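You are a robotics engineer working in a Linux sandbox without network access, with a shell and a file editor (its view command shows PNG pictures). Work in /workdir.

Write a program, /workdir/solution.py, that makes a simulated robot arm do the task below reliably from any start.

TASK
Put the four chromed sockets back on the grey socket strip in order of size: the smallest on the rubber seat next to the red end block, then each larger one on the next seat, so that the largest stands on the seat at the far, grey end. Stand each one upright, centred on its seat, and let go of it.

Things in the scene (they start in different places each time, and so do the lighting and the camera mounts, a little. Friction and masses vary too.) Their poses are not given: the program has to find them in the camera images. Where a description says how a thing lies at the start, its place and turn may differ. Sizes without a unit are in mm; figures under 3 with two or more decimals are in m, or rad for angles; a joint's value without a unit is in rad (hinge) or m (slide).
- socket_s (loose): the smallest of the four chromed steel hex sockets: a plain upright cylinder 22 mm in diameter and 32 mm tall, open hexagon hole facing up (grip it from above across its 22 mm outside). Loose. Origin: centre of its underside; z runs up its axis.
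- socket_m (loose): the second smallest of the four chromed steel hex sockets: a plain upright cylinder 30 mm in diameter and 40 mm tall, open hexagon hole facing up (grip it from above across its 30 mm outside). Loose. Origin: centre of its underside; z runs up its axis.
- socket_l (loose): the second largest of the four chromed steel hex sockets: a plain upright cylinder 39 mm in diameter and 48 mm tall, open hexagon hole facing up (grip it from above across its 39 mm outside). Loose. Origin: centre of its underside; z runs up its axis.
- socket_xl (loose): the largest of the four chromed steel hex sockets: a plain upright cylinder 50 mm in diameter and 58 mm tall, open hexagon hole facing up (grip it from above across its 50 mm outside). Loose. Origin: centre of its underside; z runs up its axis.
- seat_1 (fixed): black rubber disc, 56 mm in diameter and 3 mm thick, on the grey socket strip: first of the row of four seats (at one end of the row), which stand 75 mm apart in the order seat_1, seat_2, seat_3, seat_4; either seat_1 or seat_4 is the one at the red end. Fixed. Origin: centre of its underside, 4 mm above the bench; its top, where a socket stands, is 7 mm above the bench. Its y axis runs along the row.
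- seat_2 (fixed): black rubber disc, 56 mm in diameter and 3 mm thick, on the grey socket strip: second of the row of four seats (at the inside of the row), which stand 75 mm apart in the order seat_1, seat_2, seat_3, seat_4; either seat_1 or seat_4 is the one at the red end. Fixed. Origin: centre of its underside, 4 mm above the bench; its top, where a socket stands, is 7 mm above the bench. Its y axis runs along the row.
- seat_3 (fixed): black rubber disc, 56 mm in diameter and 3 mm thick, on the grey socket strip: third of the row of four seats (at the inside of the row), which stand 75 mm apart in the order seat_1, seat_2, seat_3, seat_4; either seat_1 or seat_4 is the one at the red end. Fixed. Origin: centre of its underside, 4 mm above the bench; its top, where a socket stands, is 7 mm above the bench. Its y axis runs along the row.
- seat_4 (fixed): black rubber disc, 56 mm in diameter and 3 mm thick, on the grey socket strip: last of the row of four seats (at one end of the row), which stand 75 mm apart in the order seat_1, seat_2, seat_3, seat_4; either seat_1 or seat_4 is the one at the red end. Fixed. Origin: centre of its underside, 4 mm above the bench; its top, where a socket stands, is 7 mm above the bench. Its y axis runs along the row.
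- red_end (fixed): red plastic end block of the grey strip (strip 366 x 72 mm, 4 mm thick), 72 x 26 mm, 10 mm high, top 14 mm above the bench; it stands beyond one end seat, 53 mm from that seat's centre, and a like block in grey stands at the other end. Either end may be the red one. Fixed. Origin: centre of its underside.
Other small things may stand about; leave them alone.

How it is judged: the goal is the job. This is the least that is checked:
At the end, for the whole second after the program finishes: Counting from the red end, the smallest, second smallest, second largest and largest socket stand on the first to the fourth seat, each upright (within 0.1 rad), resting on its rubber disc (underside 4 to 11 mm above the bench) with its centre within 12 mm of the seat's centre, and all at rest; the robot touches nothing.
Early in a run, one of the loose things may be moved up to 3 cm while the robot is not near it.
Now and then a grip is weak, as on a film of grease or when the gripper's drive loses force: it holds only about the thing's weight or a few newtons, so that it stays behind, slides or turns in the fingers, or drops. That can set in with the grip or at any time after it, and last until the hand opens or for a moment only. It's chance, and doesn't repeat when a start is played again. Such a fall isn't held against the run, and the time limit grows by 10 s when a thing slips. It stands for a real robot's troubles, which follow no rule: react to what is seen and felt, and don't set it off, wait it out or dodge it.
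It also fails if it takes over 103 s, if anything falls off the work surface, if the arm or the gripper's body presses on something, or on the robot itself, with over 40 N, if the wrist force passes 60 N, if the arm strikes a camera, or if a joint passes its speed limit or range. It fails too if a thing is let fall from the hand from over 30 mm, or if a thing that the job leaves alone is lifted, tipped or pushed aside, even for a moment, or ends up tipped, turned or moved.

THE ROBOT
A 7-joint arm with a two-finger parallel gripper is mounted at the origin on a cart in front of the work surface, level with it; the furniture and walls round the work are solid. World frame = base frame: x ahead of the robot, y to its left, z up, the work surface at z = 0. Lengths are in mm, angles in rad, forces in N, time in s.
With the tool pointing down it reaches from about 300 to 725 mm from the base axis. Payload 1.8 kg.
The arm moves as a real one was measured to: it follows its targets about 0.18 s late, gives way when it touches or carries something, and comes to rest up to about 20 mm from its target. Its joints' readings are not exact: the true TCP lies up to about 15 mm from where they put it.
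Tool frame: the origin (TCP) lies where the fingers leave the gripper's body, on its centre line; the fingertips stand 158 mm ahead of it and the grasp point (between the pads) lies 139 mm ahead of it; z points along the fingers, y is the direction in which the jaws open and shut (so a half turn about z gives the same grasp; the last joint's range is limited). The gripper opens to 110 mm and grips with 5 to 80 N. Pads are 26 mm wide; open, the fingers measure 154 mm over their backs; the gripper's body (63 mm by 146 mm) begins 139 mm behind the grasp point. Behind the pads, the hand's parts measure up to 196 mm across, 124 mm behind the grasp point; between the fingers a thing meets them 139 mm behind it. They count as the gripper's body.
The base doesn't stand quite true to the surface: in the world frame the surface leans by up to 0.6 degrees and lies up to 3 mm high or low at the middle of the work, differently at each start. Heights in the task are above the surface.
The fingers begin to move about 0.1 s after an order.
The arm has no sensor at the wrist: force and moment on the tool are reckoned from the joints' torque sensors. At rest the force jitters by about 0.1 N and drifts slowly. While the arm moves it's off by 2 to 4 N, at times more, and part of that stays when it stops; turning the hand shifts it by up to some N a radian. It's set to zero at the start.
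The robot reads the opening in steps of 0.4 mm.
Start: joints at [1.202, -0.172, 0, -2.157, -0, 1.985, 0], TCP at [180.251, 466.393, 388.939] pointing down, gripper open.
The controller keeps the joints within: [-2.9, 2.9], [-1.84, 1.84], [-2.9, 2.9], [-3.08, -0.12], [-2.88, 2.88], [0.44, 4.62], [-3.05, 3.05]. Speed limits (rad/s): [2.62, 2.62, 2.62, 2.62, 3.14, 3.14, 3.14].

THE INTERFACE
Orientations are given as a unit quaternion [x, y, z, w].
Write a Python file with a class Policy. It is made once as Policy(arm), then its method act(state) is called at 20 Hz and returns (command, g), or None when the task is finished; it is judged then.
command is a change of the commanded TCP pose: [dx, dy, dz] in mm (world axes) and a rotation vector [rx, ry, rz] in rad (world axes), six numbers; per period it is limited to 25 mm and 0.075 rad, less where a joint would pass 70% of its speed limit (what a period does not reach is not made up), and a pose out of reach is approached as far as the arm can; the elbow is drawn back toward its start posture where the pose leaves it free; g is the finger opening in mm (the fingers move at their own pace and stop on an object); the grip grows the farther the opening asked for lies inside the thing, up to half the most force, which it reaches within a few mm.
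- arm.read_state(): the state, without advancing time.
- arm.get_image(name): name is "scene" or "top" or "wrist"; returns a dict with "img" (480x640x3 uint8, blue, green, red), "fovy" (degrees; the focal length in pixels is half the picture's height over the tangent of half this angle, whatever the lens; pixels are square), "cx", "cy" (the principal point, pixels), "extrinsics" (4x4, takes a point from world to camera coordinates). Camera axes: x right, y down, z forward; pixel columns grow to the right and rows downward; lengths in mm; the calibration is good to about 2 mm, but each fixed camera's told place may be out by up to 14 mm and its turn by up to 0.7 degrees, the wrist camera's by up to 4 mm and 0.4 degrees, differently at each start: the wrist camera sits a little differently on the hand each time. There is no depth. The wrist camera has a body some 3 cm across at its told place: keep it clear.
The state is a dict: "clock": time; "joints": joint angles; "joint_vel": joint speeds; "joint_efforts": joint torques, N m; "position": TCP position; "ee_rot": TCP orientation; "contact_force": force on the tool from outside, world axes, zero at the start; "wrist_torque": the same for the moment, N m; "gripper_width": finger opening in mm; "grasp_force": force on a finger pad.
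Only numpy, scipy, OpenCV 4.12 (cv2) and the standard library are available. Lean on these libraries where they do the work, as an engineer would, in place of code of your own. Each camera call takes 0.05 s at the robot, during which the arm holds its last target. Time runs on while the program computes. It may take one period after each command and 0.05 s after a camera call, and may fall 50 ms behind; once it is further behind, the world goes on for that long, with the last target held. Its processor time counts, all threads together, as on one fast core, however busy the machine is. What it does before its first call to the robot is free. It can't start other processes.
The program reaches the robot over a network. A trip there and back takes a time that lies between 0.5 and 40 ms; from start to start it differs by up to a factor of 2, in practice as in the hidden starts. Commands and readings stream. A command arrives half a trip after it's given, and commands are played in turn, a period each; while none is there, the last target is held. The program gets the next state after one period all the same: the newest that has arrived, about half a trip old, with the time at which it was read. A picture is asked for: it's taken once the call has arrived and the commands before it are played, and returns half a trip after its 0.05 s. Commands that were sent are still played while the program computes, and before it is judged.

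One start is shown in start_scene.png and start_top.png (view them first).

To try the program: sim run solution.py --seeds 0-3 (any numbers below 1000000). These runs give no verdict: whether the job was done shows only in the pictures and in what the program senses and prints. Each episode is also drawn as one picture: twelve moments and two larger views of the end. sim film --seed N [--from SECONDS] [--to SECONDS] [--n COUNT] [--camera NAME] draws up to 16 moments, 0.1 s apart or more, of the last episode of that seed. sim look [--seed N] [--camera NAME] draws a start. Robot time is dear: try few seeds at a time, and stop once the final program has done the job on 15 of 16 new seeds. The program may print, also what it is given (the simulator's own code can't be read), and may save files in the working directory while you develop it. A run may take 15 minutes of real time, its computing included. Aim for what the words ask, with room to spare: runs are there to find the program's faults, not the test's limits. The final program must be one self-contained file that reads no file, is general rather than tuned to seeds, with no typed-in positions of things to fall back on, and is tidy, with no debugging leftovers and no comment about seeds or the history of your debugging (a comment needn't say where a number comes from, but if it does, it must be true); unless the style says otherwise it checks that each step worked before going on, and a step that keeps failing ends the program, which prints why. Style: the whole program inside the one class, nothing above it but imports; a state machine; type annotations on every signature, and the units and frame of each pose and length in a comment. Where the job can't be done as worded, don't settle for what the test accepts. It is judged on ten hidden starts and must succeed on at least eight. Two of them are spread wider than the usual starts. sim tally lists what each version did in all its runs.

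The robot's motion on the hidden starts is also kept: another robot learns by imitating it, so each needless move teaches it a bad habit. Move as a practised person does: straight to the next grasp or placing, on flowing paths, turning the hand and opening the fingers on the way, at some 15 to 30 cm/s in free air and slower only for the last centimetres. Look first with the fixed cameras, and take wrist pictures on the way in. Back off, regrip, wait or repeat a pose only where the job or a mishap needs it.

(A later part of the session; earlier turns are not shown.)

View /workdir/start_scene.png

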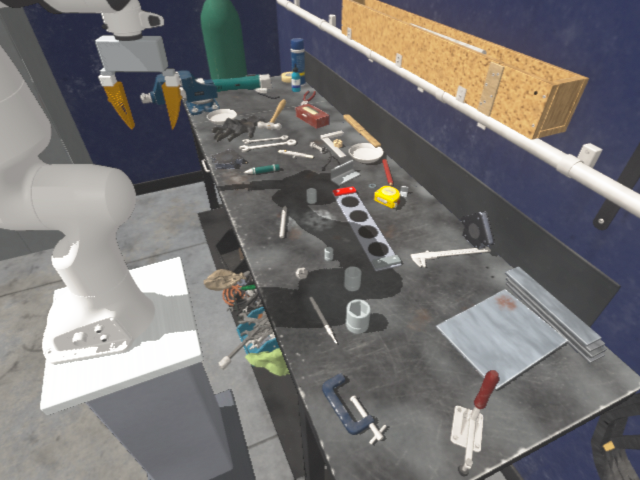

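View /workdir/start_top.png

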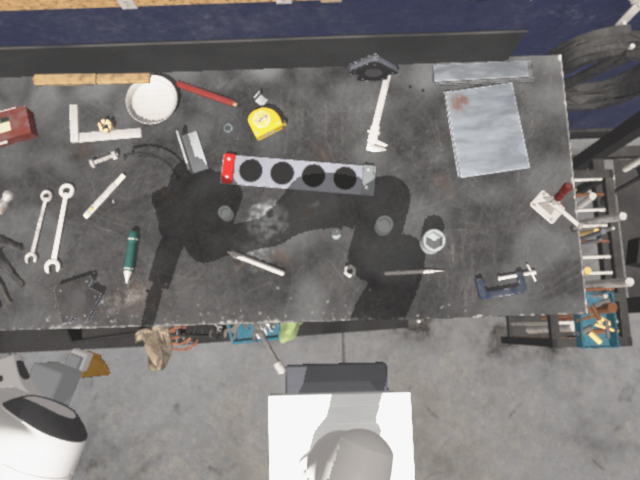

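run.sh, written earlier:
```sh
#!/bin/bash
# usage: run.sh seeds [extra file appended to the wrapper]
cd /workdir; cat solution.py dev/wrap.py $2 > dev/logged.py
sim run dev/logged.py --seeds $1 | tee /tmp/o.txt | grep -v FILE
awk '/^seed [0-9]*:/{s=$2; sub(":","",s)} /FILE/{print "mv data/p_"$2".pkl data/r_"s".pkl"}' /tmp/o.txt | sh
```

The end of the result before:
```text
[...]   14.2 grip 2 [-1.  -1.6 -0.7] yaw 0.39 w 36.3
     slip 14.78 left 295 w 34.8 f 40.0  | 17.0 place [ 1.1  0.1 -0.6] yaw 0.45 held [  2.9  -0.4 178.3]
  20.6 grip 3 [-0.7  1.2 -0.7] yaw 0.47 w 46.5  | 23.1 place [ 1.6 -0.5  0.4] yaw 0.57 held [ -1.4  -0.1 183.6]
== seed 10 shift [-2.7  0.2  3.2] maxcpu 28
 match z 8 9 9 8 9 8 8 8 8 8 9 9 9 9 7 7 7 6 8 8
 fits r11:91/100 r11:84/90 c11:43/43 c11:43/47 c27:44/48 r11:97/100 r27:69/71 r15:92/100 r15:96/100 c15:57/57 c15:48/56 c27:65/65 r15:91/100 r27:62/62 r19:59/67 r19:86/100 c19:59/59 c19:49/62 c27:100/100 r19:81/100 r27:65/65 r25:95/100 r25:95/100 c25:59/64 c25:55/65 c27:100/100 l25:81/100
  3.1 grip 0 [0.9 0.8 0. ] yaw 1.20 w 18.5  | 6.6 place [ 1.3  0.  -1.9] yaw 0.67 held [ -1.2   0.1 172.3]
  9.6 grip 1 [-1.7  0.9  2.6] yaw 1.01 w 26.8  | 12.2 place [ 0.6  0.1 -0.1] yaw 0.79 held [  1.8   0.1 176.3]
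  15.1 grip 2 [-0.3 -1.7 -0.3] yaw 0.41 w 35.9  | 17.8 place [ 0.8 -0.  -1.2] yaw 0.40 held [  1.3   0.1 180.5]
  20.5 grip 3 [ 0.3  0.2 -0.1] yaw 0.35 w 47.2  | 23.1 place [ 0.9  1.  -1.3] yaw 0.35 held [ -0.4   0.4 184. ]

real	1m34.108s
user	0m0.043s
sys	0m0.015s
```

```bash
cd /workdir && wc solution.py && sed -n 1,420p solution.py
```

```bash
cd /workdir && sed -n 421,1000p solution.py
```

```bash
cd /workdir && for f in dev/run.sh dev/wrap.py dev/sum.py dev/offline.py dev/pv.py dev/tr.py; do echo "## $f"; cat $f; done; sim tally; ls pics | tail -30
```

```text
  861  5558 47799 solution.py
import itertools
from collections import deque
from types import SimpleNamespace
from typing import Any, Callable, Optional

import cv2
import numpy as np
from scipy.interpolate import BSpline
from scipy.optimize import least_squares
from scipy.spatial.transform import Rotation


class Policy:
    """Stands the four sockets on their seats, smallest first, counting from the red end.

    States: survey -> reach -> grip -> carry -> release -> reach ... -> leave -> done.
    A socket that is lost, or is not where it was expected, leads to search.

    Lengths are in mm, angles in rad, forces in N and times in s. The frames are:
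      world  the base frame as the joint readings give it; the wrist camera reports in it
      map    the base frame as the top camera gives it (world = map + map_offset)
      tool   origin at the TCP, z along the fingers, y along the jaws' travel
    The point that is steered is the "tip", midway between the fingertips. A socket's place
    is the centre of its underside, a seat's place the centre of its top.
    """

    # The things (mm; heights above the bench).
    NAMES = ("socket_s", "socket_m", "socket_l", "socket_xl")
    RADII = (11.0, 15.0, 19.5, 25.0)
    HEIGHTS = (32.0, 40.0, 48.0, 58.0)
    GRIP_HEIGHTS = (15.0, 18.0, 21.0, 25.0)  # of the tip, above a socket's underside
    CHAMFER = 1.3
    SEAT_RADIUS = 27.6
    SEAT_THICKNESS = 3.0
    SEAT_TOP = 7.0
    SEAT_PITCH = 75.0
    RED_BEYOND = 53.0  # from the first seat's centre to the red block's
    LOW_THINGS = 16.0  # height of the end blocks and the small things lying about
    MAP_LOW = np.array([280.0, -520.0])  # corners of the bench area searched (map x, y)
    MAP_HIGH = np.array([790.0, 520.0])
    REACH = (370.0, 770.0)  # from the base axis: nearest for travel, farthest for a socket

    # The hand (mm, tool frame).
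    TIP = np.array([0.0, 0.0, 158.0])
    TIP_CORNER = np.array([10.6, 0.0, 156.5])  # of a shut finger, as the wrist camera sees it
    PAD_HALF_WIDTH = 13.0
    FINGER_THICKNESS = 22.0
    GAP_TO_GRIP = 14.0  # between each pad and the socket on the way down
    GAP_TO_RELEASE = 9.0
    SQUEEZE = 18.0  # how far inside the socket the opening is asked for

    # The motion (mm, rad, s, N).
    PERIOD = 0.05
    LINKS = ((0, 333, 0), (0, 0, -1), (0, 316, 1), (82.5, 0, 1), (-82.5, 384, -1), (0, 0, 1), (88, 0, 1))
    FLANGE = np.array([0.0, 0.0, -83.5])
    FRICTION = np.array([0.8, 1.1, 0.8, 0.9, 1.0, 0.8, 0.5])
    SAG = np.array([0.0, 2.2, 0.0, -0.9, 0.0, 0.0, 0.0])
    JOINT_STIFFNESS = np.array([49.0, 31.0, 60.0, 25.0, 46.0, 23.0, 11.0])
    JOINT_DAMPING = np.array([5.8, 7.1, 4.4, 4.8, 3.3, 1.7, 0.95])
    HAND_STIFFNESS = np.repeat([355.0, 17.5], 3)
    HAND_DAMPING = np.repeat([32.0, 2.35], 3)
    WEIGHTS = (0.6, 1.3, 2.7, 5.3)
    DELAY = 0.088
    IDEAL_LAG = 0.18
    IDEAL_INERTIA = 0.009
    BRAKING = 240.0
    SPEED = 270.0
    ACCELERATION = 750.0
    TOUCH_SPEED = 35.0
    TURN_SPEED = 1.2
    TOUCH_FORCE = 4.5
    FORCE_LIMIT = 25.0
    FIRM_GRIP = 15.0
    CENTRED = 6.0  # a socket farther than this from its seat's centre is set again
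    PATIENCE = 12.0  # longest stay in one state
    TRIES = 4  # mishaps allowed for each socket

    def __init__(self, arm: Any) -> None:
        cv2.setNumThreads(1)
        self.arm = arm
        self.state: Optional[Callable[[], None]] = self._survey
        self.entered = 0.0  # clock at which the state began
        self.job = 0  # index of the socket being worked on
        self.mishaps = [0] * 4
        self.seated = [False] * 4
        self.unchecked: Optional[int] = None  # socket let go of but not yet inspected
        self.sockets = np.zeros((4, 3))  # places (mm, world)
        self.sighted = [False] * 4  # whether the wrist camera has measured each socket
        self.seats = np.zeros((4, 3))  # places from the red end on (mm, world)
        self.map: Optional[SimpleNamespace] = None  # the top camera's first picture
        self.map_offset = np.zeros(3)  # mm; its z is the height of the bench (world)
        self.located = False  # whether map_offset has been measured yet
        self.clutter = np.zeros((0, 2))  # points on small things (mm, map)
        self.false_leads: list[np.ndarray] = []  # where no socket stood after all (mm, map)
        self.camera_shift = np.zeros(3)  # mm, wrist camera axes
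        self.camera_mount = np.eye(4)  # tool to wrist camera (mm)
        self.held = np.zeros(3)  # place of the held socket (mm, tool)
        self.opening = 110.0  # mm

        self._sense(arm.read_state())
        self.target = self.tip.copy()  # where the tip should be now (mm, world)
        self.yaw = self.tip_yaw  # heading the tool's x axis should have now (world)
        self.sent = (self.tip + [-1, 0, 4.5], self._attitude(self.yaw))  # pose last ordered (tip, world)
        self.trim = np.zeros(6)
        self.error = np.zeros(6)  # of the arm against its delayed target (mm, rad; world)
        self.lead = np.zeros(6)
        self.velocity = np.zeros(6)
        self._stop(self.tip)

    def act(self, state: dict) -> Optional[tuple[np.ndarray, float]]:
        self._sense(state)
        if self.clock > self.entered + self.PATIENCE:
            self._finish(f"giving up: {self.state.__name__.strip('_')} does not come to an end")
        else:
            self.state()
        if self.state is None:
            return None
        self._advance()
        return self._servo(), self.opening

    # ------------------------------------------------------------------ states

    def _survey(self) -> None:
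        """Finds the strip and the sockets with the fixed cameras."""
        self.map = self._view("top")
        seats = self._find_strip(self.map)
        sockets = None if seats is None else self._find_sockets(self.map, range(4))
        if sockets is None:
            self._mishap("the fixed cameras do not show the strip and the four sockets")
            return
        self.seats, self.sockets = seats, sockets
        self.clutter = self._find_clutter(self.map)
        self._calibrate_wrist_camera()
        self._start_reach()

    def _start_reach(self) -> None:
        k = self.job
        rim = self.sockets[k, 2] + self.HEIGHTS[k]
        self._plan(self.sockets[k] + [0, 0, self.GRIP_HEIGHTS[k]], self._choose_yaw(self.sockets[k], self.GAP_TO_GRIP),
                   free=self._fingers_free(), gate=rim + 8, cruise=rim + 66, hang=0.0)
        self.move.looks = [150.0, 58.0]
        self._enter(self._reach)

    def _reach(self) -> None:
        """Leaves the last socket and comes down round the next, measuring it on the way."""
        k, move = self.job, self.move
        if self.unchecked is not None:
            if self.tip[2] > move.path[0, 2] + 3 and not self._inspect():
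                return
        elif self._look_due():
            move.seen = self._sight_socket() or move.seen
            if not move.seen and not move.looks:
                move.misses += self._at_gate()
                move.looks = [max(move.left - 14, move.gate_left + 0.5)]
        if self.tip[2] > move.free or move.left < move.gate_left + 20:
            self.opening = 2 * (self.RADII[k] + self.GAP_TO_GRIP)
        move.cleared = move.cleared or (move.seen and not move.looks and self._lined_up(5.0))
        miss = np.abs(self.tip + 0.15 * self.velocity[:3] - move.goal).max()
        if move.misses > 1:
            self._start_search(f"{self.NAMES[k]} is not where it was expected")
        elif self._blocked():
            self._start_search(f"the hand met something on the way to {self.NAMES[k]}")
        elif move.left < 1 and (miss < 2.5 or self.clock > move.arrived + 0.7):
            self._start_grip()

    def _start_grip(self) -> None:
        self.opening = 2 * self.RADII[self.job] - self.SQUEEZE
        self._enter(self._grip)

    def _grip(self) -> None:
        """Closes the fingers and checks the width and the force."""
        name, inside = self.NAMES[self.job], 2 * self.RADII[self.job] - self.width
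        if -2 < inside < 7 and self.grip_force > self.FIRM_GRIP:
            self._start_carry()
        elif self.clock > self.entered + 0.7:
            if -2 < inside < 7:
                self.opening = 2 * (self.RADII[self.job] + self.GAP_TO_RELEASE)
                self._enter(self._regrip)
                self._mishap(f"the grip on {name} is weak")
            else:
                self._start_search(f"the fingers did not close on {name}")

    def _regrip(self) -> None:
        """Opens the fingers, to close them afresh."""
        if self.width > self.opening - 2:
            self._start_grip()

    def _start_carry(self) -> None:
        k = self.job
        hang = self.tip[2] - self.sockets[k, 2]
        self.held = self.TIP + [0, 0, hang]
        self._plan(self.seats[k] + [0, 0, hang], self._choose_yaw(self.seats[k], self.GAP_TO_RELEASE),
                   free=self.sockets[k, 2] + self.LOW_THINGS + hang, gate=self.seats[k, 2] + 10 + hang,
                   cruise=self.seats[k, 2] + 46 + hang, hang=hang)
        move = self.move
        move.looks = [move.left - 55, 60.0] if move.left > 160 else [60.0]
        move.overrun, move.width = 22.0, None
        self._enter(self._carry)

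    def _carry(self) -> None:
        """Takes the socket to its seat and lowers it until the seat bears it."""
        k, move = self.job, self.move
        if self.width < self.opening + 3:
            self.sockets[k] = np.r_[self.tip[:2], self.map_offset[2]]
            self._start_search(f"{self.NAMES[k]} slipped out of the fingers")
            return
        shifted = move.width is not None and abs(self.width - move.width) > 1.5 and move.left > 5
        if self._look_due() or shifted:
            view = self._wrist_view(self.seats[k])
            self._sight_held(view)
            move.seen = self._sight_seat(view, k)
            move.goal = self.seats[k] - self._attitude(move.yaw).apply(self.held - self.TIP)
            move.width = self.width
        move.cleared = move.cleared or (not move.looks and self._lined_up(3.0))
        if self.tip[2] > move.goal[2] + 12:
            move.force += 0.3 * (self.force - move.force)
        borne = move.cleared and self.force[2] - move.force[2] > self.TOUCH_FORCE
        if borne:
            self.sockets[k] = self.seats[k]
            self.opening = 2 * (self.RADII[k] + self.GAP_TO_RELEASE)
            self._stop(np.r_[self.target[:2], self.tip[2]])
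            self._enter(self._release)

    def _release(self) -> None:
        """Waits for the fingers to come off the socket, then goes on to the next."""
        k = self.job
        if self.width > 2 * self.RADII[k] + 2:
            self.seated[k], self.unchecked = True, k
            if all(self.seated):
                self._follow(np.linspace(self.target, np.r_[self.target[:2], self._fingers_free() + 45], 20), self.yaw)
                self._enter(self._leave)
            else:
                self.job = self.seated.index(False)
                self._start_reach()

    def _leave(self) -> None:
        """Lifts the hand clear of the last socket."""
        if self.unchecked is not None:
            if self.tip[2] > self.move.path[0, 2] + 3:
                self._inspect()
        elif self.clock > self.move.arrived + 0.2:
            self._finish("all four sockets stand on their seats")

    def _inspect(self) -> bool:
        """Checks that the socket just let go of stands on its seat; if not, goes back for it."""
        k, self.unchecked = self.unchecked, None
        view = self._wrist_view(self.seats[k])
        place = self._locate_socket(view, k, self.seats[k], 30.0, 2.0)
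        if place is not None:
            self.sockets[k] = place
            self._hide_socket(view, k, place)
            self._sight_seat(view, k)
            off = np.linalg.norm((place - self.seats[k])[:2])
            print(f"{self.clock:5.1f} s  {self.NAMES[k]} stands {off:.1f} mm from its seat's centre")
            if off < self.CENTRED:
                return True
        self.job, self.seated[k] = k, False
        self._start_search(f"{self.NAMES[k]} does not stand centred on its seat")
        return False

    def _start_search(self, reason: str) -> None:
        self._stop(self.tip)
        self.opening = max(self.opening, 2 * (self.RADII[self.job] + self.GAP_TO_RELEASE))
        self._follow(np.linspace(self.target, np.r_[self.target[:2], self.map_offset[2] + 140], 20), self.yaw)
        self._enter(self._search)
        self._mishap(reason)

    def _search(self) -> None:
        k = self.job
        if self.clock > self.move.arrived + 0.2:
            place = self._locate_socket(self._wrist_view(self.sockets[k]), k, self.sockets[k], 150.0, 3.0)
            if place is None:
                self._finish(f"{self.NAMES[k]} is not in sight")
            else:
                self.sockets[k] = place
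                self._start_reach()

    def _enter(self, state: Callable[[], None]) -> None:
        self.state, self.entered = state, self.clock

    def _mishap(self, reason: str) -> None:
        """Reports a step that failed, and ends the program once too many have."""
        print(f"{self.clock:5.1f} s  {reason}")
        self.mishaps[self.job] += 1
        if self.mishaps[self.job] > self.TRIES:
            self._finish(f"giving up: {reason}")

    def _finish(self, reason: str) -> None:
        print(f"{self.clock:5.1f} s  {reason}")
        self.state = None

    # ------------------------------------------------------------------ motion

    def _sense(self, state: dict) -> None:
        self.clock = state["clock"]
        self.joints, self.joint_speeds = state["joints"], state["joint_vel"]
        self.rotation = Rotation.from_quat(state["ee_rot"])  # tool to world
        self.tip = state["position"] + self.rotation.apply(self.TIP)  # mm, world
        heading = self.rotation.apply([1, 0, 0])
        self.tip_yaw = np.arctan2(heading[1], heading[0])
        self.force = np.asarray(state["contact_force"])  # N, world
        self.width = state["gripper_width"]  # mm
        self.grip_force = state["grasp_force"]  # N

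    @staticmethod
    def _attitude(yaw: float) -> Rotation:
        """Tool to world, for fingers pointing down and the tool's x axis heading along yaw."""
        return Rotation.from_euler("xz", [np.pi, yaw])

    def _fingers_free(self) -> float:
        """Height (mm, world) to which the tip must rise before it may move sideways."""
        near = np.linalg.norm(self.sockets[:, :2] - self.target[:2], axis=1) < 45
        return max([0.0, *(self.sockets[:, 2] + self.HEIGHTS + 6)[near]])

    def _choose_yaw(self, place: np.ndarray, gap: float) -> float:
        """The least turn that keeps the fingers clear when open gap (mm) round the socket at place (mm, world)."""
        k = self.job
        bearing = np.arctan2(place[1], place[0])
        yaws = bearing + np.linspace(-1.6, 1.6, 65)
        middle = self.RADII[k] + gap + self.FINGER_THICKNESS / 2

        def distances(points: np.ndarray) -> np.ndarray:
            """From each point (mm, world) to the nearer finger's footprint, for each yaw."""
            x, y = (points[:, :2] - place[:2]).T[:, :, None]
            across = np.abs(x * np.cos(yaws) + y * np.sin(yaws)) - self.PAD_HALF_WIDTH
            along = np.abs(np.abs(y * np.cos(yaws) - x * np.sin(yaws)) - middle) - self.FINGER_THICKNESS / 2
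            return np.hypot(np.maximum(across, 0), np.maximum(along, 0))

        others = np.arange(4) != k
        room = distances(self.sockets[others]) - np.array(self.RADII)[others, None]
        cost = np.abs(yaws - self.yaw) + 0.6 * (yaws - bearing) ** 2
        cost += 0.5 * np.maximum(12 - room, 0).sum(axis=0)
        clutter = self.clutter + self.map_offset[:2]
        clutter = clutter[np.linalg.norm(clutter - place[:2], axis=1) < 90]
        cost += 0.08 * np.clip(1 - distances(clutter) / 8, 0, 1).sum(axis=0)
        return float(yaws[cost.argmin()])

    def _plan(self, goal: np.ndarray, yaw: float, free: float, gate: float, cruise: float, hang: float) -> None:
        """Starts an arch to goal: straight up to free, across at cruise, straight down through gate.

        All are places or heights of the tip (mm, world); a load hangs hang mm below it. The
        arch is raised until it clears the other sockets. The tip stops at gate until cleared.
        """
        start = self.target
        span = max(np.linalg.norm(goal[:2] - start[:2]), 1.0)
        bend = min(70.0 / span, 0.5)
        others = np.arange(4) != self.job
        tops = (self.sockets[:, 2] + self.HEIGHTS + hang + 14)[others]
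        reaches = np.array(self.RADII)[others] + self.RADII[self.job] + (20 if hang else 45)
        reaches += 30 * ~np.array(self.sighted)[others]  # it may have been moved since the survey
        for extra in np.arange(0.0, 100.0, 8.0):
            level = cruise + extra if span > 20 else max(free, gate + 15)
            rise = max(level, free + 25, start[2]) if span > 20 else level
            corners = [(0, start[2]), (0, min(max(free, start[2]) + extra, rise)), (0, rise),
                       (bend, rise), (0.5, (rise + level) / 2), (1 - bend, level), (1, level),
                       (1, gate + 14 + extra if span > 20 else gate), (1, goal[2])]
            points = np.array([[*(start[:2] + f * (goal[:2] - start[:2])), z] for f, z in corners])
            radius = np.linalg.norm(points[4, :2])
            points[4, :2] *= max(self.REACH[0] / radius, 1.0) if span > 300 else 1.0
            knots = np.r_[0, 0, 0, np.linspace(0, 1, len(points) - 2), 1, 1, 1]
            path = BSpline(knots, points, 3)(np.linspace(0, 1, 150))
            apart = np.linalg.norm(path[:, None, :2] - self.sockets[others, :2], axis=2)
            limits = np.minimum(reaches, np.minimum(apart[0], apart[-1]) - 4)
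            if not ((apart < limits) & (path[:, 2:] < tops)).any():
                break
        self._follow(path, yaw)
        self.move.free = free
        self.move.gate_left = gate - goal[2]
        self.move.cleared = False

    def _follow(self, path: np.ndarray, yaw: float) -> None:
        """Starts the tip along path (mm, world), turning the hand to yaw on the way."""
        arc = np.r_[0, np.cumsum(np.linalg.norm(np.diff(path, axis=0), axis=1))]
        self.move = SimpleNamespace(
            path=path, arc=arc, left=arc[-1], speed=0.0,  # left: mm of path still to go
            goal=path[-1].copy(),  # may be corrected under way
            shift=np.zeros(3), shift_speed=np.zeros(3),  # the part of that correction made so far
            yaw=yaw, yaw_speed=0.0,
            yaw_limit=np.clip(abs(yaw - self.yaw) * self.SPEED / max(arc[-1] - 100, 50), 0.4, self.TURN_SPEED),
            free=-np.inf, gate_left=0.0, cleared=True,
            overrun=0.0,  # mm the tip may go on below the goal, feeling for contact
            looks=[],  # values of left at which wrist pictures are taken
            seen=False, misses=0, arrived=np.inf, spare=0.0, force=self.force.copy())

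    def _stop(self, place: np.ndarray) -> None:
        """Drops the move and holds the tip at place (mm, world)."""
        self.move = None
        self.target = place.copy()
        self.last_target = np.r_[self.target, self.yaw]
        self.ideal = deque([np.r_[self.clock, self.last_target, np.zeros(4)]], maxlen=40)

    def _look_due(self) -> bool:
        move = self.move
        due = bool(move.looks) and move.left <= move.looks[0]
        move.looks = [mark for mark in move.looks if mark < move.left]
        return due

    def _lined_up(self, tolerance: float) -> bool:
        """Whether the tip is set to pass the gate within tolerance (mm) of the goal's vertical."""
        move = self.move
        off = self.target[:2] - self.error[:2] - move.goal[:2]
        return np.linalg.norm(off) < tolerance and abs(self.yaw - move.yaw) < 0.1

    def _at_gate(self) -> bool:
        return self.move.left < self.move.gate_left + 2 and np.linalg.norm(self.tip - self.target) < 8

    def _blocked(self) -> bool:
        return np.linalg.norm(self.force - self.move.force) > self.FORCE_LIMIT

    @staticmethod
    def _ease(gap: Any, speed: Any, top: float, acceleration: float, dt: float) -> Any:
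        """The next velocity with which to close gap smoothly (any unit, scalar or vector)."""
        size = max(np.linalg.norm(gap), 1e-9)
        change = gap / size * min(top, np.sqrt(acceleration * size), 8 * size) - speed
        return speed + change * min(1.0, acceleration * dt / max(np.linalg.norm(change), 1e-9))

    def _advance(self) -> None:
        """Moves the target one period along the path."""
        move, dt = self.move, self.PERIOD
        if move is None:
```

```text
            return
        limits = [self.SPEED, move.speed + self.ACCELERATION * dt]
        if not move.cleared:
            limits.append(self._braking(move.left - move.gate_left))
        if move.overrun:
            limits.append(np.sqrt(self.TOUCH_SPEED ** 2 + 2 * self.BRAKING * max(move.left - 8, 0)))
        else:
            limits.append(np.sqrt(2 * self.BRAKING * max(move.left - 2, 0)) + 20)
        move.speed = min(limits)
        move.left = max(move.left - move.speed * dt, -move.overrun)
        if move.left < 1 - move.overrun:
            move.arrived = min(move.arrived, self.clock)
        move.shift_speed = self._ease(move.goal - move.path[-1] - move.shift, move.shift_speed, 130.0, 700.0, dt)
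        move.shift += move.shift_speed * dt
        along = [np.interp(move.arc[-1] - move.left, move.arc, axis) for axis in move.path.T]
        self.target = along + move.shift + [0, 0, min(move.left, 0)]
        if self.target[2] >= move.free or move.yaw_speed:
            move.yaw_speed = self._ease(move.yaw - self.yaw, move.yaw_speed, move.yaw_limit, 5.0, dt)
            self.yaw += move.yaw_speed * dt

    def _braking(self, distance: float) -> float:
        """The speed (mm/s) from which the tip can stop within distance (mm)."""
        step = self.ACCELERATION * self.PERIOD
        return np.sqrt(2 * self.ACCELERATION * max(distance, 0) + step ** 2) - step

    def _jacobian(self, point: np.ndarray) -> np.ndarray:
        """Maps joint speeds to the velocity of point (mm, world) on the hand and to its spin."""
        origin, frame, origins, axes = np.zeros(3), np.eye(3), [], []
        for (across, along, twist), angle in zip(self.LINKS, self.joints):
            origin = origin + across * frame[:, 0]
            frame = frame @ Rotation.from_euler("XZ", [twist * np.pi / 2, angle]).as_matrix()
            origin = origin + along * frame[:, 2]
            origins.append(origin)
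            axes.append(frame[:, 2])
        return np.vstack([np.cross(axes, point - np.array(origins)).T, np.transpose(axes)])

    def _run_ideal(self) -> None:
        """Runs an ideal arm, evenly damped and free of friction, to the end of the coming period."""
        clock, pose, speed = self.ideal[-1][0], self.ideal[-1][1:5], self.ideal[-1][5:]
        end, target = self.arm.read_state()["clock"] + self.PERIOD, np.r_[self.target, self.yaw]
        while clock < end - 0.005:
            clock += 0.01
            pull = target + (self.last_target - target) * np.clip((end - clock) / self.PERIOD, 0, 1) - pose
            speed = speed + 0.01 * (pull - self.IDEAL_LAG * speed) / self.IDEAL_INERTIA
            pose = pose + 0.01 * speed
            self.ideal.append(np.r_[clock, pose, speed])
        self.last_target = target

    def _servo(self) -> np.ndarray:
        """The command (mm, rad; world) that makes the soft arm follow the target as the ideal one does.

        It leads by as much as friction, load and uneven damping will hold the arm back, and
        gentle feedback takes up the rest.
        """
        self._run_ideal()
        past = np.array(self.ideal)
        due = np.array([np.interp(self.clock - self.DELAY, past[:, 0], column) for column in past.T[1:]])
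        self.error = np.r_[due[:3] - self.tip, (self._attitude(due[3]) * self.rotation.inv()).as_rotvec()]
        at_tip = self._jacobian(self.tip)
        self.velocity = at_tip @ self.joint_speeds
        error = self.error + 0.12 * (np.insert(due[4:], 3, [0, 0]) - self.velocity)  # as it soon will be
        if self.state in (self._grip, self._release):
            error[:] = 0.0
        elif self.move is not None and self.move.left < 0:
            error[2] = 0.0
        bound = np.repeat([8.0, 0.03], 3)
        error = np.clip(error, -bound, bound)
        self.trim = np.clip(self.trim + 0.6 * error * self.PERIOD, -2 * bound, 2 * bound)

        at_flange = self._jacobian(self.tip + self.rotation.apply(self.FLANGE - self.TIP))
        at_flange[:3] /= 1000
        stiffness = np.diag(self.JOINT_STIFFNESS) + at_flange.T * self.HAND_STIFFNESS @ at_flange
        damping = np.diag(self.JOINT_DAMPING) + at_flange.T * self.HAND_DAMPING @ at_flange
        speeds, errors = (np.linalg.pinv(at_tip) @ np.c_[np.insert(past[-1, 5:], 3, [0, 0]), error]).T
        torques = 0.82 * self.FRICTION * np.tanh((speeds + 5 * errors) / 0.027) - self.SAG
        torques += 0.9 * (damping - self.IDEAL_LAG * stiffness) @ speeds
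        if self.state == self._carry:
            torques += at_flange[2] * self.WEIGHTS[self.job]
        self.lead += 0.5 * (at_tip @ np.linalg.solve(stiffness, torques) - self.lead)
        offset = self.trim + self.lead + 0.35 * error
        tip = self.target + offset[:3]
        attitude = Rotation.from_rotvec(offset[3:]) * self._attitude(self.yaw)

        last_tip, last_attitude = self.sent
        turn = (attitude * last_attitude.inv()).as_rotvec()
        turn *= min(1.0, 0.074 / max(np.linalg.norm(turn), 1e-9))
        attitude = Rotation.from_rotvec(turn) * last_attitude
        swing = attitude.apply(self.TIP) - last_attitude.apply(self.TIP)
        step = tip - last_tip - swing
        step *= min(1.0, 24.5 / max(np.linalg.norm(step), 1e-9))
        self.sent = (last_tip + step + swing, attitude)
        return np.r_[step, turn]

    # ------------------------------------------------------------------ pictures

    def _view(self, name: str) -> SimpleNamespace:
        """A picture with its calibration."""
        shot = self.arm.get_image(name)
        image = shot["img"]
        focal = image.shape[0] / 2 / np.tan(np.radians(shot["fovy"]) / 2)
        grey = cv2.cvtColor(image, cv2.COLOR_BGR2GRAY).astype(np.float32)
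        return SimpleNamespace(
            image=image, grey=grey, log=cv2.log(grey + 20),
            lens=np.array([[focal, 0, shot["cx"]], [0, focal, shot["cy"]], [0, 0, 1]]),
            pose=np.array(shot["extrinsics"]),  # world (map, for a fixed camera) to camera, mm
            hidden=np.zeros(grey.shape, np.uint8))

    @staticmethod
    def _eye(view: SimpleNamespace) -> np.ndarray:
        """The camera's place (mm, in the view's frame)."""
        return -view.pose[:3, :3].T @ view.pose[:3, 3]

    @staticmethod
    def _project(view: SimpleNamespace, points: np.ndarray) -> np.ndarray:
        """Pixels of points (mm, in the view's frame)."""
        rays = (points @ view.pose[:3, :3].T + view.pose[:3, 3]) @ view.lens.T
        return rays[..., :2] / rays[..., 2:]

    @staticmethod
    def _flatten(view: SimpleNamespace, layer: np.ndarray, low: np.ndarray, high: np.ndarray,
                 z: float, cell: float) -> np.ndarray:
        """A layer of the view, redrawn on the plane at height z from low to high (mm) in cells."""
        plane = np.array([[cell, 0, low[0]], [0, cell, low[1]], [0, 0, z], [0, 0, 1]])
        return cv2.warpPerspective(layer, view.lens @ view.pose[:3] @ plane, tuple(np.rint((high - low) / cell).astype(int)),
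                                   flags=cv2.INTER_LINEAR | cv2.WARP_INVERSE_MAP, borderMode=cv2.BORDER_REPLICATE)

    @staticmethod
    def _edges(layer: np.ndarray, floor: float = 0.025) -> np.ndarray:
        """Gradients scaled by the strongest one near by, so that light and shadow count alike."""
        smooth = cv2.GaussianBlur(layer, (0, 0), 0.6)
        dx, dy = cv2.Sobel(smooth, -1, 1, 0, scale=1 / 8), cv2.Sobel(smooth, -1, 0, 1, scale=1 / 8)
        scale = cv2.dilate(cv2.magnitude(dx, dy), np.ones((7, 7), np.uint8)) + floor
        return np.array([dx / scale, dy / scale])

    @staticmethod
    def _ring(edges: np.ndarray, radius: float) -> np.ndarray:
        """For each cell, how well a bright disc of radius (cells) centred there fits, -1 to 1."""
        y, x = np.mgrid[-int(radius) - 2:int(radius) + 3, -int(radius) - 2:int(radius) + 3]
        distance = np.hypot(x, y) + 1e-6
        weight = np.clip(1 - np.abs(distance - radius), 0, 1)
        weight /= -weight.sum() * distance
        return sum(cv2.filter2D(part, -1, (weight * axis).astype(np.float32)) for part, axis in zip(edges, (x, y)))

    @staticmethod
    def _peaks(score: np.ndarray, count: int) -> np.ndarray:
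        """The cells (column, row) of the highest local maxima, best first."""
        rows, columns = np.nonzero(score == cv2.dilate(score, np.ones((9, 9), np.uint8)))
        return np.c_[columns, rows][np.argsort(-score[rows, columns])[:count]]

    def _outline(self, view: SimpleNamespace, place: np.ndarray, radius: float, height: float
                 ) -> tuple[np.ndarray, np.ndarray]:
        """The edges that an upright cylinder at place (mm, view's frame) shows the camera.

        Returns points on them (mm, from place) and their outward normals in the picture.
        """
        toward, up = self._eye(view) - place, np.array([0.0, 0.0, 1.0])
        half = np.arccos(min(radius / np.linalg.norm(toward[:2]), 0.9))
        turns = np.linspace(-np.pi, np.pi, 48, endpoint=False)
        near = np.abs(turns) < half
        flank = np.arange(4, height - 3, 7.0)
        rim, chamfer = (turns, self.CHAMFER) if len(flank) else (turns[~near], 0.0)  # of a seat, only the silhouette
        angles = np.arctan2(toward[1], toward[0]) + np.r_[rim, turns[near], np.repeat([-half, half], len(flank))]
        outward = np.c_[np.cos(angles), np.sin(angles), np.zeros(len(angles))]
        points = radius * outward + np.outer(np.r_[np.full(len(rim), height - chamfer), np.full(near.sum(), chamfer), flank, flank], up)
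        tangents = np.cross(up, outward)
        tangents[len(rim) + near.sum():] = up
        here, along, beyond = self._project(view, place + points + np.array([0 * outward, tangents, outward]))
        normals = (along - here)[:, ::-1] * [1, -1]
        normals *= np.sign((normals * (beyond - here)).sum(axis=1, keepdims=True))
        return points, normals / np.maximum(np.linalg.norm(normals, axis=1, keepdims=True), 1e-9)

    def _align_outline(self, view: SimpleNamespace, edges: np.ndarray, k: int, place: np.ndarray,
                       spread: int) -> tuple[np.ndarray, float]:
        """Slides socket k up to spread (mm) from place (mm, view's frame) to where it best fits the edges."""
        points, normals = self._outline(view, place, self.RADII[k], self.HEIGHTS[k])
        places = place + np.mgrid[-spread:spread + 1, -spread:spread + 1, 0:1].reshape(3, -1).T
        pixels = self._project(view, places[:, None] + points).astype(np.float32)
        dx, dy = (cv2.remap(part, pixels, None, cv2.INTER_LINEAR) for part in edges)
        nx, ny = normals.T
        support = (np.abs(dx * nx + dy * ny) - np.abs(dx * ny - dy * nx)).mean(axis=1)
        return places[support.argmax()], support.max()

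    # ------------------------------------------------------------------ fixed cameras

    def _find_strip(self, top: SimpleNamespace) -> Optional[np.ndarray]:
        """The seats' places (mm, map) from the red end on. Their known pitch corrects the top camera's height."""
        cell, low, high = 2.0, self.MAP_LOW, self.MAP_HIGH
        dark = -self._ring(self._edges(self._flatten(top, top.log, low, high, self.SEAT_TOP, cell)), self.SEAT_RADIUS / cell)
        _, green, red = cv2.split(self._flatten(top, top.image, low, high, self.LOW_THINGS, cell).astype(np.float32))
        redness = cv2.blur(np.clip(4 * (red - green) / (red + 20) - 1, 0, 1), (7, 7))
        firsts = self._peaks(dark, 6)
        angles = np.radians(np.arange(0, 360, 0.5))
        headings = np.c_[np.cos(angles), np.sin(angles)]

        def sample(layer: np.ndarray, along: float) -> np.ndarray:
            """The layer at along (mm) from each dark disc, in each heading."""
            return cv2.remap(layer, (firsts[:, None] + along / cell * headings).astype(np.float32), None, cv2.INTER_LINEAR)

        steps = self.SEAT_PITCH * np.arange(4)
        score = sum(sample(dark, along) for along in steps) + sample(redness, -self.RED_BEYOND)
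        if score.max() < 2.5:
            return None
        first, heading = np.unravel_index(score.argmax(), score.shape)
        rough = np.insert(low + cell * firsts[first] + steps[:, None] * headings[heading], 2, self.SEAT_TOP, axis=1)
        fitted = np.array([self._fit_seat(top, seat, 0.1)[0] for seat in rough])
        heading, start = np.polyfit(steps, fitted[:, :2], 1)
        scale, eye = np.clip(np.linalg.norm(heading), 0.985, 1.015), self._eye(top)
        top.pose[:3, 3] -= top.pose[:3, 2] * (eye[2] - self.SEAT_TOP) * (1 / scale - 1)
        return np.insert(eye[:2] + (start + steps[:, None] * heading - eye[:2]) / scale, 2, self.SEAT_TOP, axis=1)

    def _scene_view(self, top: SimpleNamespace) -> SimpleNamespace:
        """A scene picture, its camera brought into the map frame by the bench's texture."""
        scene, cell, layers = self._view("scene"), 2.5, []
        for view in (top, scene):
            flat = self._flatten(view, view.log, self.MAP_LOW, self.MAP_HIGH, 1.0, cell)
            detail = cv2.GaussianBlur(flat, (0, 0), 1) - cv2.blur(flat, (31, 31))
            layers.append((128 + 127 * np.tanh(6 * detail)).astype(np.uint8))
        here = cv2.goodFeaturesToTrack(layers[0], 200, 0.01, 12)
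        there, tracked, _ = cv2.calcOpticalFlowPyrLK(*layers, here, None)
        here, there = (np.insert(cells[tracked > 0] * cell + self.MAP_LOW, 2, 1.0, axis=1) for cells in (here, there))
        if len(here) > 20:
            found, turn, shift, _ = cv2.solvePnPRansac(here, self._project(scene, there), scene.lens, None,
                                                       reprojectionError=1.0)
            if found:
                scene.pose[:3] = np.c_[cv2.Rodrigues(turn)[0], shift]
        return scene

    def _find_sockets(self, top: SimpleNamespace, wanted: Any) -> Optional[np.ndarray]:
        """Places (mm, map) of the wanted sockets, by their rims from above and outlines from aside."""
        scene, cell, leads = self._scene_view(top), 1.5, []
        scene_edges = self._edges(scene.log, 0.04)
        for k in wanted:
            radius = self.RADII[k] / cell
            above, aside = (self._edges(self._flatten(view, view.log, self.MAP_LOW, self.MAP_HIGH, self.HEIGHTS[k], cell))
                            for view in (top, scene))
            rims = self._ring(above, radius - 0.3) + 0.5 * cv2.dilate(self._ring(aside, radius), None)
            rims -= 0.4 * self._ring(above, 0.65 * radius)
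            if k == 1:  # a nut is as wide as this socket, but has a narrow bore
                rims += np.minimum(self._ring(above, 0.42 * radius), 0)
            found = []
            for column, row in self._peaks(rims, 14):
                place = np.r_[self.MAP_LOW + cell * np.array([column, row]), 0.0]
                if np.linalg.norm(place) < self.REACH[1] and all(
                        np.linalg.norm((place - lead)[:2]) > 20 for lead in self.false_leads):
                    found.append((rims[row, column] + 1.5 * self._align_outline(scene, scene_edges, k, place, 4)[1], place))
            leads.append(sorted(found, key=lambda lead: -lead[0])[:4])
        choices = [choice for choice in itertools.product(*leads) if all(
            np.linalg.norm(a[1] - b[1]) > 25 for a, b in itertools.combinations(choice, 2))]
        if not choices:
            return None
        self.leads = leads
        return np.array([place for _, place in max(choices, key=lambda choice: sum(score for score, _ in choice))])

    def _find_clutter(self, top: SimpleNamespace) -> np.ndarray:
        """Points (mm, map) on bright, narrow things other than the sockets and the strip."""
        cell = 4.0
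        flat = self._flatten(top, top.log, self.MAP_LOW, self.MAP_HIGH, 6.0, cell)
        rows, columns = np.nonzero(cv2.morphologyEx(flat, cv2.MORPH_TOPHAT, np.ones((7, 7), np.uint8)) > 0.45)
        points = np.c_[columns, rows] * cell + self.MAP_LOW
        eye = self._eye(top)
        rims = eye + (self.sockets - eye) * (eye[2] / (eye[2] - np.array(self.HEIGHTS)))[:, None]
        known = np.vstack([self.sockets, rims, self.seats])[:, :2]
        radii = np.r_[self.RADII, self.RADII, [54.0] * 4] + 4
        return points[(np.linalg.norm(points[:, None] - known, axis=2) > radii).all(axis=1)]

    # ------------------------------------------------------------------ wrist camera

    @staticmethod
    def _finger_mask(image: np.ndarray) -> np.ndarray:
        """Marks the orange of the fingers."""
        return cv2.inRange(cv2.cvtColor(cv2.medianBlur(image, 3), cv2.COLOR_BGR2HSV), (10, 80, 30), (26, 255, 255))

    def _calibrate_wrist_camera(self) -> None:
        """Corrects the wrist camera's told place by where it shows the fingertips."""
        view = self._view("wrist")
        tool = np.eye(4)
        tool[:3] = np.c_[self.rotation.as_matrix(), self.tip - self.rotation.apply(self.TIP)]
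        view.pose = view.pose @ tool
        corners = self.TIP_CORNER + [[0, side * self.width / 2, 0] for side in (-1, 1)]
        fingers = self._finger_mask(view.image) > 0
        seen = []
        for side, (u, v) in zip((-1, 1), self._project(view, corners).astype(int)):
            patch = fingers[v - 20:v + 30, u - 20:u + 21][:, ::-side]
            _, labels, stats, _ = cv2.connectedComponentsWithStats(patch.astype(np.uint8))
            if len(stats) < 2:
                break
            patch = labels == 1 + stats[1:, cv2.CC_STAT_AREA].argmax()
            top = patch.any(axis=1).argmax()
            inner = np.mean(20.5 - patch[top + 4:top + 16, ::-1].argmax(axis=1))
            seen.append([u - side * inner, v - 20.5 + top, 1])
        if len(seen) == 2:
            rays = np.array(seen) @ np.linalg.inv(view.lens).T
            shift = rays.mean(axis=0) * self.width / np.linalg.norm(rays[1] - rays[0])
            shift -= view.pose[:3] @ np.r_[corners.mean(axis=0), 1]
            if np.linalg.norm(shift) < 8:
                self.camera_shift = shift
        self.camera_mount = view.pose
        self.camera_mount[:3, 3] += self.camera_shift

    def _wrist_view(self, near: np.ndarray) -> SimpleNamespace:
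        """A wrist picture. All that is known is first moved to agree with it at near (mm, world)."""
        view = self._view("wrist")
        view.pose[:3, 3] += self.camera_shift
        view.hidden = cv2.dilate(self._finger_mask(view.image), None)
        view.edges = self._edges(view.log) * (view.hidden == 0)
        offset = self._match_map(view, (near - self.map_offset)[:2])
        if offset is not None:
            change = (offset - self.map_offset) * [1, 1, 0.7 if self.located else 1]
            self.map_offset, self.sockets, self.seats = self.map_offset + change, self.sockets + change, self.seats + change
            self.located = True
        return view

    def _match_map(self, view: SimpleNamespace, near: np.ndarray) -> Optional[np.ndarray]:
        """Measures map_offset at near (mm, map) by laying the bench's texture over the map's.

        The texture's scale gives the height of the bench.
        """
        def detail(flat: np.ndarray) -> np.ndarray:
            return np.tanh(12 * (cv2.GaussianBlur(flat, (0, 0), 0.8) - cv2.blur(flat, (13, 13))))

        cell, size, play, eye = 2.5, 160, 20 if not self.located else 6, self._eye(view)
        low, high, z = eye[:2] - cell * size / 2, eye[:2] + cell * size / 2, self.map_offset[2]
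        clear = cv2.copyMakeBorder(255 - view.hidden[1:-1, 1:-1], 1, 1, 1, 1, cv2.BORDER_CONSTANT)
        clear = cv2.erode(self._flatten(view, clear, low, high, z, cell), None, iterations=2) == 255
        seen = detail(self._flatten(view, cv2.GaussianBlur(view.log, (0, 0), 1.8), low, high, z, cell)) * clear
        corner = low - self.map_offset[:2] - cell * play
        known = detail(self._flatten(self.map, self.map.log, corner, corner + cell * (size + 2 * play), 0.0, cell))
        column, row = cv2.minMaxLoc(cv2.matchTemplate(known, seen, cv2.TM_CCORR))[3]
        known = known[row:row + size, column:column + size] * clear
        cells = np.argwhere(cv2.erode(clear.astype(np.uint8), None, iterations=3)[::7, ::7])[:, ::-1].astype(np.float32) * 7
        spots = corner + cell * (cells + [column, row])
        on_bench = np.linalg.norm(spots[:, None] - (self.seats - self.map_offset)[:, :2], axis=2).min(axis=1) > 52
        cells, spots = cells[on_bench], spots[on_bench]
        if len(cells) < 40:
            return None
        tracked = cv2.calcOpticalFlowPyrLK(*((128 + 127 * layer).astype(np.uint8) for layer in (known, seen)), cells, None,
                                           winSize=(13, 13), maxLevel=1)[0]
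        warp, agree = cv2.estimateAffinePartial2D(spots, low + cell * tracked, ransacReprojThreshold=1.2)
        if warp is None or agree.sum() < max(25, 0.15 * len(cells)):
            return None
        apparent = np.r_[warp @ np.r_[near, 1], z]
        return eye + (apparent - eye) / np.hypot(*warp[0, :2]) - np.r_[near, 0]

    def _fit_cylinder(self, view: SimpleNamespace, place: np.ndarray, radius: float, height: float,
                      slack: float) -> tuple[np.ndarray, float, float]:
        """Fits an upright cylinder to the edges near place (mm, view's frame); its size gives its height.

        slack (mm) says how far that height may be out. Returns the place, and the shares of
        the outline that fit and that are in sight.
        """
        points, normals = self._outline(view, place, radius, height)
        level = place[2]
        rising = np.where((points[:, 2:] == height - self.CHAMFER), 0.25, 1.0)  # a rim is mostly bright
        for span in (4.0, 2.0):  # pixels
            offsets = np.linspace(-span, span, 33)
            pixels = (self._project(view, place + points)[:, None] + offsets[:, None] * normals[:, None]).astype(np.float32)
            shown = ~cv2.remap(view.hidden, pixels, None, cv2.INTER_NEAREST, borderValue=1).any(axis=1)
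            grey = cv2.GaussianBlur(cv2.remap(view.grey, pixels, None, cv2.INTER_CUBIC), (9, 1), 0)
            slopes = np.gradient(grey, offsets, axis=1)
            slopes = np.maximum(slopes * rising, -slopes)
            steepest = slopes.argmax(axis=1)
            edge = shown & (slopes.max(axis=1) > 0.035 * (grey.mean(axis=1) + 20)) & (steepest % 32 > 0)
            if edge.sum() < 12:
                return place, 0.0, shown.mean()
            found = pixels[edge, steepest[edge]]

            def misfit(guess: np.ndarray) -> np.ndarray:
                gaps = ((self._project(view, guess + points[edge]) - found) * normals[edge]).sum(axis=1)
                return np.r_[gaps / np.hypot(1, gaps / 0.9), 2 * (guess[2] - level) / slack]

            fit = least_squares(misfit, place, ftol=1e-3, max_nfev=12)
            place = fit.x
        return place, (np.abs(fit.fun[:-1]) < 0.67).sum() / len(points), shown.mean()

    def _locate_socket(self, view: SimpleNamespace, k: int, guess: np.ndarray, spread: float,
                       slack: float) -> Optional[np.ndarray]:
        """The place of socket k (mm, view's frame), if it stands within spread (mm) of guess."""
        cell, radius, z = 1.25, self.RADII[k], guess[2] + self.HEIGHTS[k]
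        margin = int(radius / cell) + 3
        low, high = guess[:2] - spread - margin * cell, guess[:2] + spread + margin * cell
        edges = self._edges(self._flatten(view, view.log, low, high, z, cell))
        edges *= self._flatten(view, view.hidden, low, high, z, cell) == 0
        rims = self._ring(edges, radius / cell)[margin:-margin, margin:-margin]
        starts = [np.r_[low + cell * (margin + peak), guess[2]] for peak in self._peaks(rims, 3)]
        leads = sorted((self._align_outline(view, view.edges, k, start, 9) for start in starts), key=lambda lead: -lead[1])
        for start, support in leads[:2]:
            if support > 0.12:
                place, fitting, shown = self._fit_cylinder(view, start, radius, self.HEIGHTS[k], slack)
                if fitting > max(0.3, 0.5 * shown):
                    return place
        return None

    def _fit_seat(self, view: SimpleNamespace, seat: np.ndarray, slack: float) -> tuple[np.ndarray, bool]:
        """The place of the seat near seat (mm, view's frame), and whether its edge was found."""
        thickness = np.array([0.0, 0.0, self.SEAT_THICKNESS])
        place, fitting, shown = self._fit_cylinder(view, seat - thickness, self.SEAT_RADIUS, self.SEAT_THICKNESS, slack)
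        return place + thickness, fitting > max(0.3, 0.55 * shown)

    def _sight_socket(self) -> bool:
        """Measures the socket reached for, and its neighbours, and steers the reach there."""
        k, move = self.job, self.move
        view = self._wrist_view(self.sockets[k])
        found, moved = False, False
        for j in np.flatnonzero(np.linalg.norm(self.sockets - self.sockets[k], axis=1) < 125):
            if j == k or not self.seated[j]:
                place = self._locate_socket(view, j, self.sockets[j], 42.0 if self.located else 70.0, 1.5)
                if place is not None:
                    moved |= np.linalg.norm(place - self.sockets[j]) > 8
                    found |= j == k
                    self.sockets[j], self.sighted[j] = place, True
        move.goal = self.sockets[k] + [0, 0, self.GRIP_HEIGHTS[k]]
        if moved:
            move.yaw, move.yaw_limit = self._choose_yaw(self.sockets[k], self.GAP_TO_GRIP), self.TURN_SPEED
        return found

    def _sight_held(self, view: SimpleNamespace) -> None:
        """Measures how the socket sits in the fingers, and marks it as hiding what lies behind it."""
        k = self.job
        upturned = np.array([1.0, -1.0, -1.0])  # the tool frame turned over, so that z is up
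        local = SimpleNamespace(**{**vars(view), "pose": self.camera_mount * np.r_[upturned, 1]})
        place = self._locate_socket(local, k, upturned * self.held, 10.0, 4.0)
        if place is not None:
            self.held = upturned * place
        self._hide_socket(local, k, upturned * self.held)

    def _hide_socket(self, view: SimpleNamespace, k: int, place: np.ndarray) -> None:
        """Marks socket k at place (mm, view's frame) as hiding what lies behind it."""
        points, _ = self._outline(view, place, self.RADII[k] + 0.5, self.HEIGHTS[k])
        cv2.fillConvexPoly(view.hidden, cv2.convexHull(self._project(view, place + points).astype(np.int32)), 255)

    def _sight_seat(self, view: SimpleNamespace, k: int) -> bool:
        """Refines the place of seat k, where enough of it is in sight."""
        cell = 1.0
        low, high = self.seats[k, :2] - 40, self.seats[k, :2] + 40
        edges = self._edges(self._flatten(view, view.log, low, high, self.seats[k, 2], cell))
        edges *= self._flatten(view, view.hidden, low, high, self.seats[k, 2], cell) == 0
        peak = self._peaks(-self._ring(edges, self.SEAT_RADIUS / cell)[32:-31, 32:-31], 1)[0]
        place, found = self._fit_seat(view, self.seats[k] + np.r_[cell * (peak - 8), 0], 1.5)
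        if found:
            self.seats[k] = place
        return found
```

```text
## dev/run.sh
#!/bin/bash
# usage: run.sh seeds [extra file appended to the wrapper]
cd /workdir; cat solution.py dev/wrap.py $2 > dev/logged.py
sim run dev/logged.py --seeds $1 | tee /tmp/o.txt | grep -v FILE
awk '/^seed [0-9]*:/{s=$2; sub(":","",s)} /FILE/{print "mv data/p_"$2".pkl data/r_"s".pkl"}' /tmp/o.txt | sh
## dev/wrap.py

import pickle as _pk, uuid as _uu, time as _tm
class _Arm:
    def __init__(s,arm): s.arm=arm; s.pics=[]; s.pol=None
    def read_state(s): return s.arm.read_state()
    def get_image(s,n):
        im=s.arm.get_image(n);p=s.pol
        s.pics.append(dict(name=n,shot=im,clock=p.clock,state=p.state.__name__,job=p.job,sockets=p.sockets.copy(),seats=p.seats.copy(),held=p.held.copy(),off=p.map_offset.copy(),left=p.move.left if p.move else 0));return im
_Base=Policy
class Policy(_Base):
    def __init__(s,arm):
        s._a=_Arm(arm);s._a.pol=s;s._log=[];s._fits=[];super().__init__(s._a)
    def _fit_cylinder(s,view,place,radius,height,slack):
        o=super()._fit_cylinder(view,place,radius,height,slack);s._fits.append((len(s._a.pics)-1,(radius,height),place.copy(),*o,view.pose.copy(),view.lens));return o
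    def _match_map(s,view,near):
        o=super()._match_map(view,near);s._a.pics[-1]['match']=o;return o
    def _dump(s):
        k=_uu.uuid4().hex[:8];print('FILE',k)
        _pk.dump(dict(log=s._log,pics=s._a.pics,fits=s._fits,shift=s.camera_shift,mount=s.camera_mount),open(f'/workdir/data/p_{k}.pkl','wb'))
    def act(s,st):
        t=_tm.process_time()
        try: o=super().act(st)
        except Exception:
            import traceback;print(traceback.format_exc());o=None
        m=s.move
        s._log.append(dict(st=st,state=s.state.__name__ if s.state else None,job=s.job,tip=s.tip,target=s.target.copy(),yaw=s.yaw,err=s.error.copy(),trim=s.trim.copy(),goal=m.goal.copy() if m else s.target.copy(),left=m.left if m else 0,cleared=m.cleared if m else 0,cpu=_tm.process_time()-t,npics=len(s._a.pics),g=s.opening,held=s.held.copy(),cmd=None if o is None else o[0],off=s.map_offset.copy(),f0=m.force.copy() if m else s.force))
        if o is None or s.clock>75: s._dump();return None
        return o
## dev/sum.py
import sys,pickle,numpy as np
np.set_printoptions(precision=1,suppress=True,linewidth=220)
for s in sys.argv[1:]:
    d=pickle.load(open(f'data/r_{s}.pkl','rb'));L=d['log'];print('== seed',s,'shift',d['shift'],'maxcpu %.0f'%(1e3*max(l['cpu'] for l in L[1:])))
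    w=[p for p in d['pics'] if 'match' in p];print(' match z',' '.join('--' if p['match'] is None else '%.0f'%p['match'][2] for p in w))
    print(' fits',' '.join('%s%d:%.0f/%.0f'%(d['pics'][f[0]]['state'][1],f[1][0],100*f[4],100*f[5]) for f in d['fits'] if f[0]>2 and f[5]>.1))
    t0=0
    for a,b in zip(L,L[1:]):
        t=b['st']['clock']
        if a['state']=='_grip' and b['state']=='_carry': print('  %.1f grip'%t,a['job'],a['tip']-a['goal'],'yaw %.2f'%a['yaw'],'w %.1f'%b['st']['gripper_width'],end='')
        if a['state']=='_carry' and b['state']=='_release': print('  | %.1f place'%t,b['tip']-a['goal'],'yaw %.2f'%a['yaw'],'held',a['held'])
        if a['state']=='_carry' and b['state']=='_carry' and (b['st']['grasp_force']<30 or abs(a['st']['gripper_width']-b['st']['gripper_width'])>.8): print('\n     slip %.2f left %.0f w %.1f f %.1f'%(t,b['left'],b['st']['gripper_width'],b['st']['grasp_force']),end='')
## dev/offline.py
import sys,pickle,time,glob,numpy as np,cv2;sys.path.insert(0,'.')
from solution import Policy
np.set_printoptions(precision=1,suppress=True)
truth=pickle.load(open('data/truth.pkl','rb'));s0=pickle.load(open('data/s_0.pkl','rb'))
class A:
    def __init__(s,d): s.d=d
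    def read_state(s): return s.d.get('state',s0['state'])
    def get_image(s,n): return s.d.get(n,s0[n])
for i in truth:
    a=A(pickle.load(open(f'data/s_{i}.pkl','rb')));p=Policy(a);t=time.process_time();p.act(a.read_state());t=time.process_time()-t
    d=np.linalg.norm(p.sockets[:,:2]-truth[i],axis=1)
    mg=[]
    for k,L in enumerate(p.leads):
        b=[l[0] for l in L if np.allclose(l[1],p.sockets[k])][0];o=[l[0] for l in L if np.linalg.norm(p.sockets-l[1],axis=1).min()>25]+[0]
        mg.append('%.2f/%.2f'%(b,o[0])+('!' if b-o[0]<.4 else ' '))
    if i<16 or d.max()>6 or '!' in ''.join(mg): print(i,'%.2f'%t,d,*mg,p.camera_shift if i<16 else '',p.sockets[0] if d.max()>6 else '')
## dev/pv.py
import sys,pickle,numpy as np,cv2
np.set_printoptions(precision=1,suppress=True,linewidth=200)
d=pickle.load(open(f'data/r_{sys.argv[1]}.pkl','rb'));a,b=float(sys.argv[2]),float(sys.argv[3]);ims=[];print('shift',d['shift'])
for i,p in enumerate(d['pics']):
    if p['name']!='wrist' or not a<=p['clock']<=b or p['state']=='_survey': continue
    im=p['shot']['img'].copy()
    for j,r,c0,c,fit,sh,pose,K in d['fits']:
        if j!=i: continue
        t=np.linspace(0,2*np.pi,25);q=((c+np.vstack([r[0]*np.c_[np.cos(t),np.sin(t),0*t]+[0,0,r[1]],r[0]*np.c_[np.cos(t),np.sin(t),0*t][::2]]))@pose[:3,:3].T+pose[:3,3])@K.T
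        for u in q[:,:2]/q[:,2:]: cv2.circle(im,tuple(u.round().astype(int).tolist()),1,(0,255,0) if fit>max(.3,.5*sh) else (0,0,255),-1)
        print('%.1f'%p['clock'],p['state'],p['job'],'left %.0f'%p['left'],r,c0,c,'%.2f/%.2f'%(fit,sh))
    im=im[60:420,100:560].copy();cv2.putText(im,'%.1f %s %d'%(p['clock'],p['state'],p['left']),(4,16),0,.55,(0,255,255));ims.append(im)
ims=ims[:20];ims+=[0*ims[0]]*(-len(ims)%4)
cv2.imwrite('dev/a.png',np.vstack([np.hstack(ims[j:j+4]) for j in range(0,len(ims),4)]))
## dev/tr.py
import sys,pickle,numpy as np
np.set_printoptions(precision=1,suppress=True,linewidth=220,formatter={'float':lambda x:'%6.1f'%x})
d=pickle.load(open(f'data/r_{sys.argv[1]}.pkl','rb'));a,b=float(sys.argv[2]),float(sys.argv[3]);n=int(sys.argv[4]) if len(sys.argv)>4 else 1
L=d['log']
for i,l in enumerate(L):
    t=l['st']['clock']
    if a<=t<=b and i and (i%n==0 or l['npics']>L[i-1]['npics']):
        v=np.linalg.norm(l['tip']-L[i-1]['tip'])/max(t-L[i-1]['st']['clock'],1e-3)
        print('%5.2f %-8s'%(t,l['state']),'P' if l['npics']>L[i-1]['npics'] else ' ','c' if l['cleared'] else ' ','L%4.0f v%4.0f'%(l['left'],v),l['tip']-l['goal'],'e',l['err'][:3],'tr',l['trim'][:3].round().astype(int).tolist(),'r',(l['err'][3:]*1000).round().astype(int).tolist(),'yaw%5.2f'%l['yaw'],'F',l['st']['contact_force'],'w%5.1f f%4.1f'%(l['st']['gripper_width'],l['st']['grasp_force']),'%2.0fms'%(l['cpu']*1000))
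version 1, dev/probe.py: 4 runs, on seeds 0-3; peak wrist force 0 N, highest fall 0 mm, largest shift of a thing to be left alone 5 mm
version 2, dev/probe.py: 12 runs, on seeds 4-15; peak wrist force 0 N, highest fall 0 mm, largest shift of a thing to be left alone 6 mm
version 3, dev/sysid.py: 1 runs, on seeds 1; peak wrist force 2 N, highest fall 0 mm, largest shift of a thing to be left alone 2 mm
version 4, dev/logged.py: 2 runs, on seeds 1-2; peak wrist force 2 N, highest fall 0 mm, largest shift of a thing to be left alone 2 mm
version 5, dev/logged.py: 2 runs, on seeds 1-2; peak wrist force 13 N, highest fall 1 mm, largest shift of a thing to be left alone 2 mm
version 6, dev/logged.py: 2 runs, on seeds 1-2; peak wrist force 9 N, highest fall 0 mm, largest shift of a thing to be left alone 2 mm
version 7, dev/logged.py: 8 runs, on seeds 3-10; peak wrist force 11 N, highest fall 0 mm, largest shift of a thing to be left alone 2 mm
The program as it stands hasn't run.
film_17_1.png
film_19_1.png
film_19_2.png
film_21_1.png
film_21_2.png
film_23_1.png
film_23_2.png
film_31_10.png
film_31_3.png
film_31_4.png
film_31_5.png
film_31_6.png
film_31_7.png
film_31_8.png
film_31_9.png
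look_1.png
look_2.png
look_3.png
look_4.png
look_5.png
```

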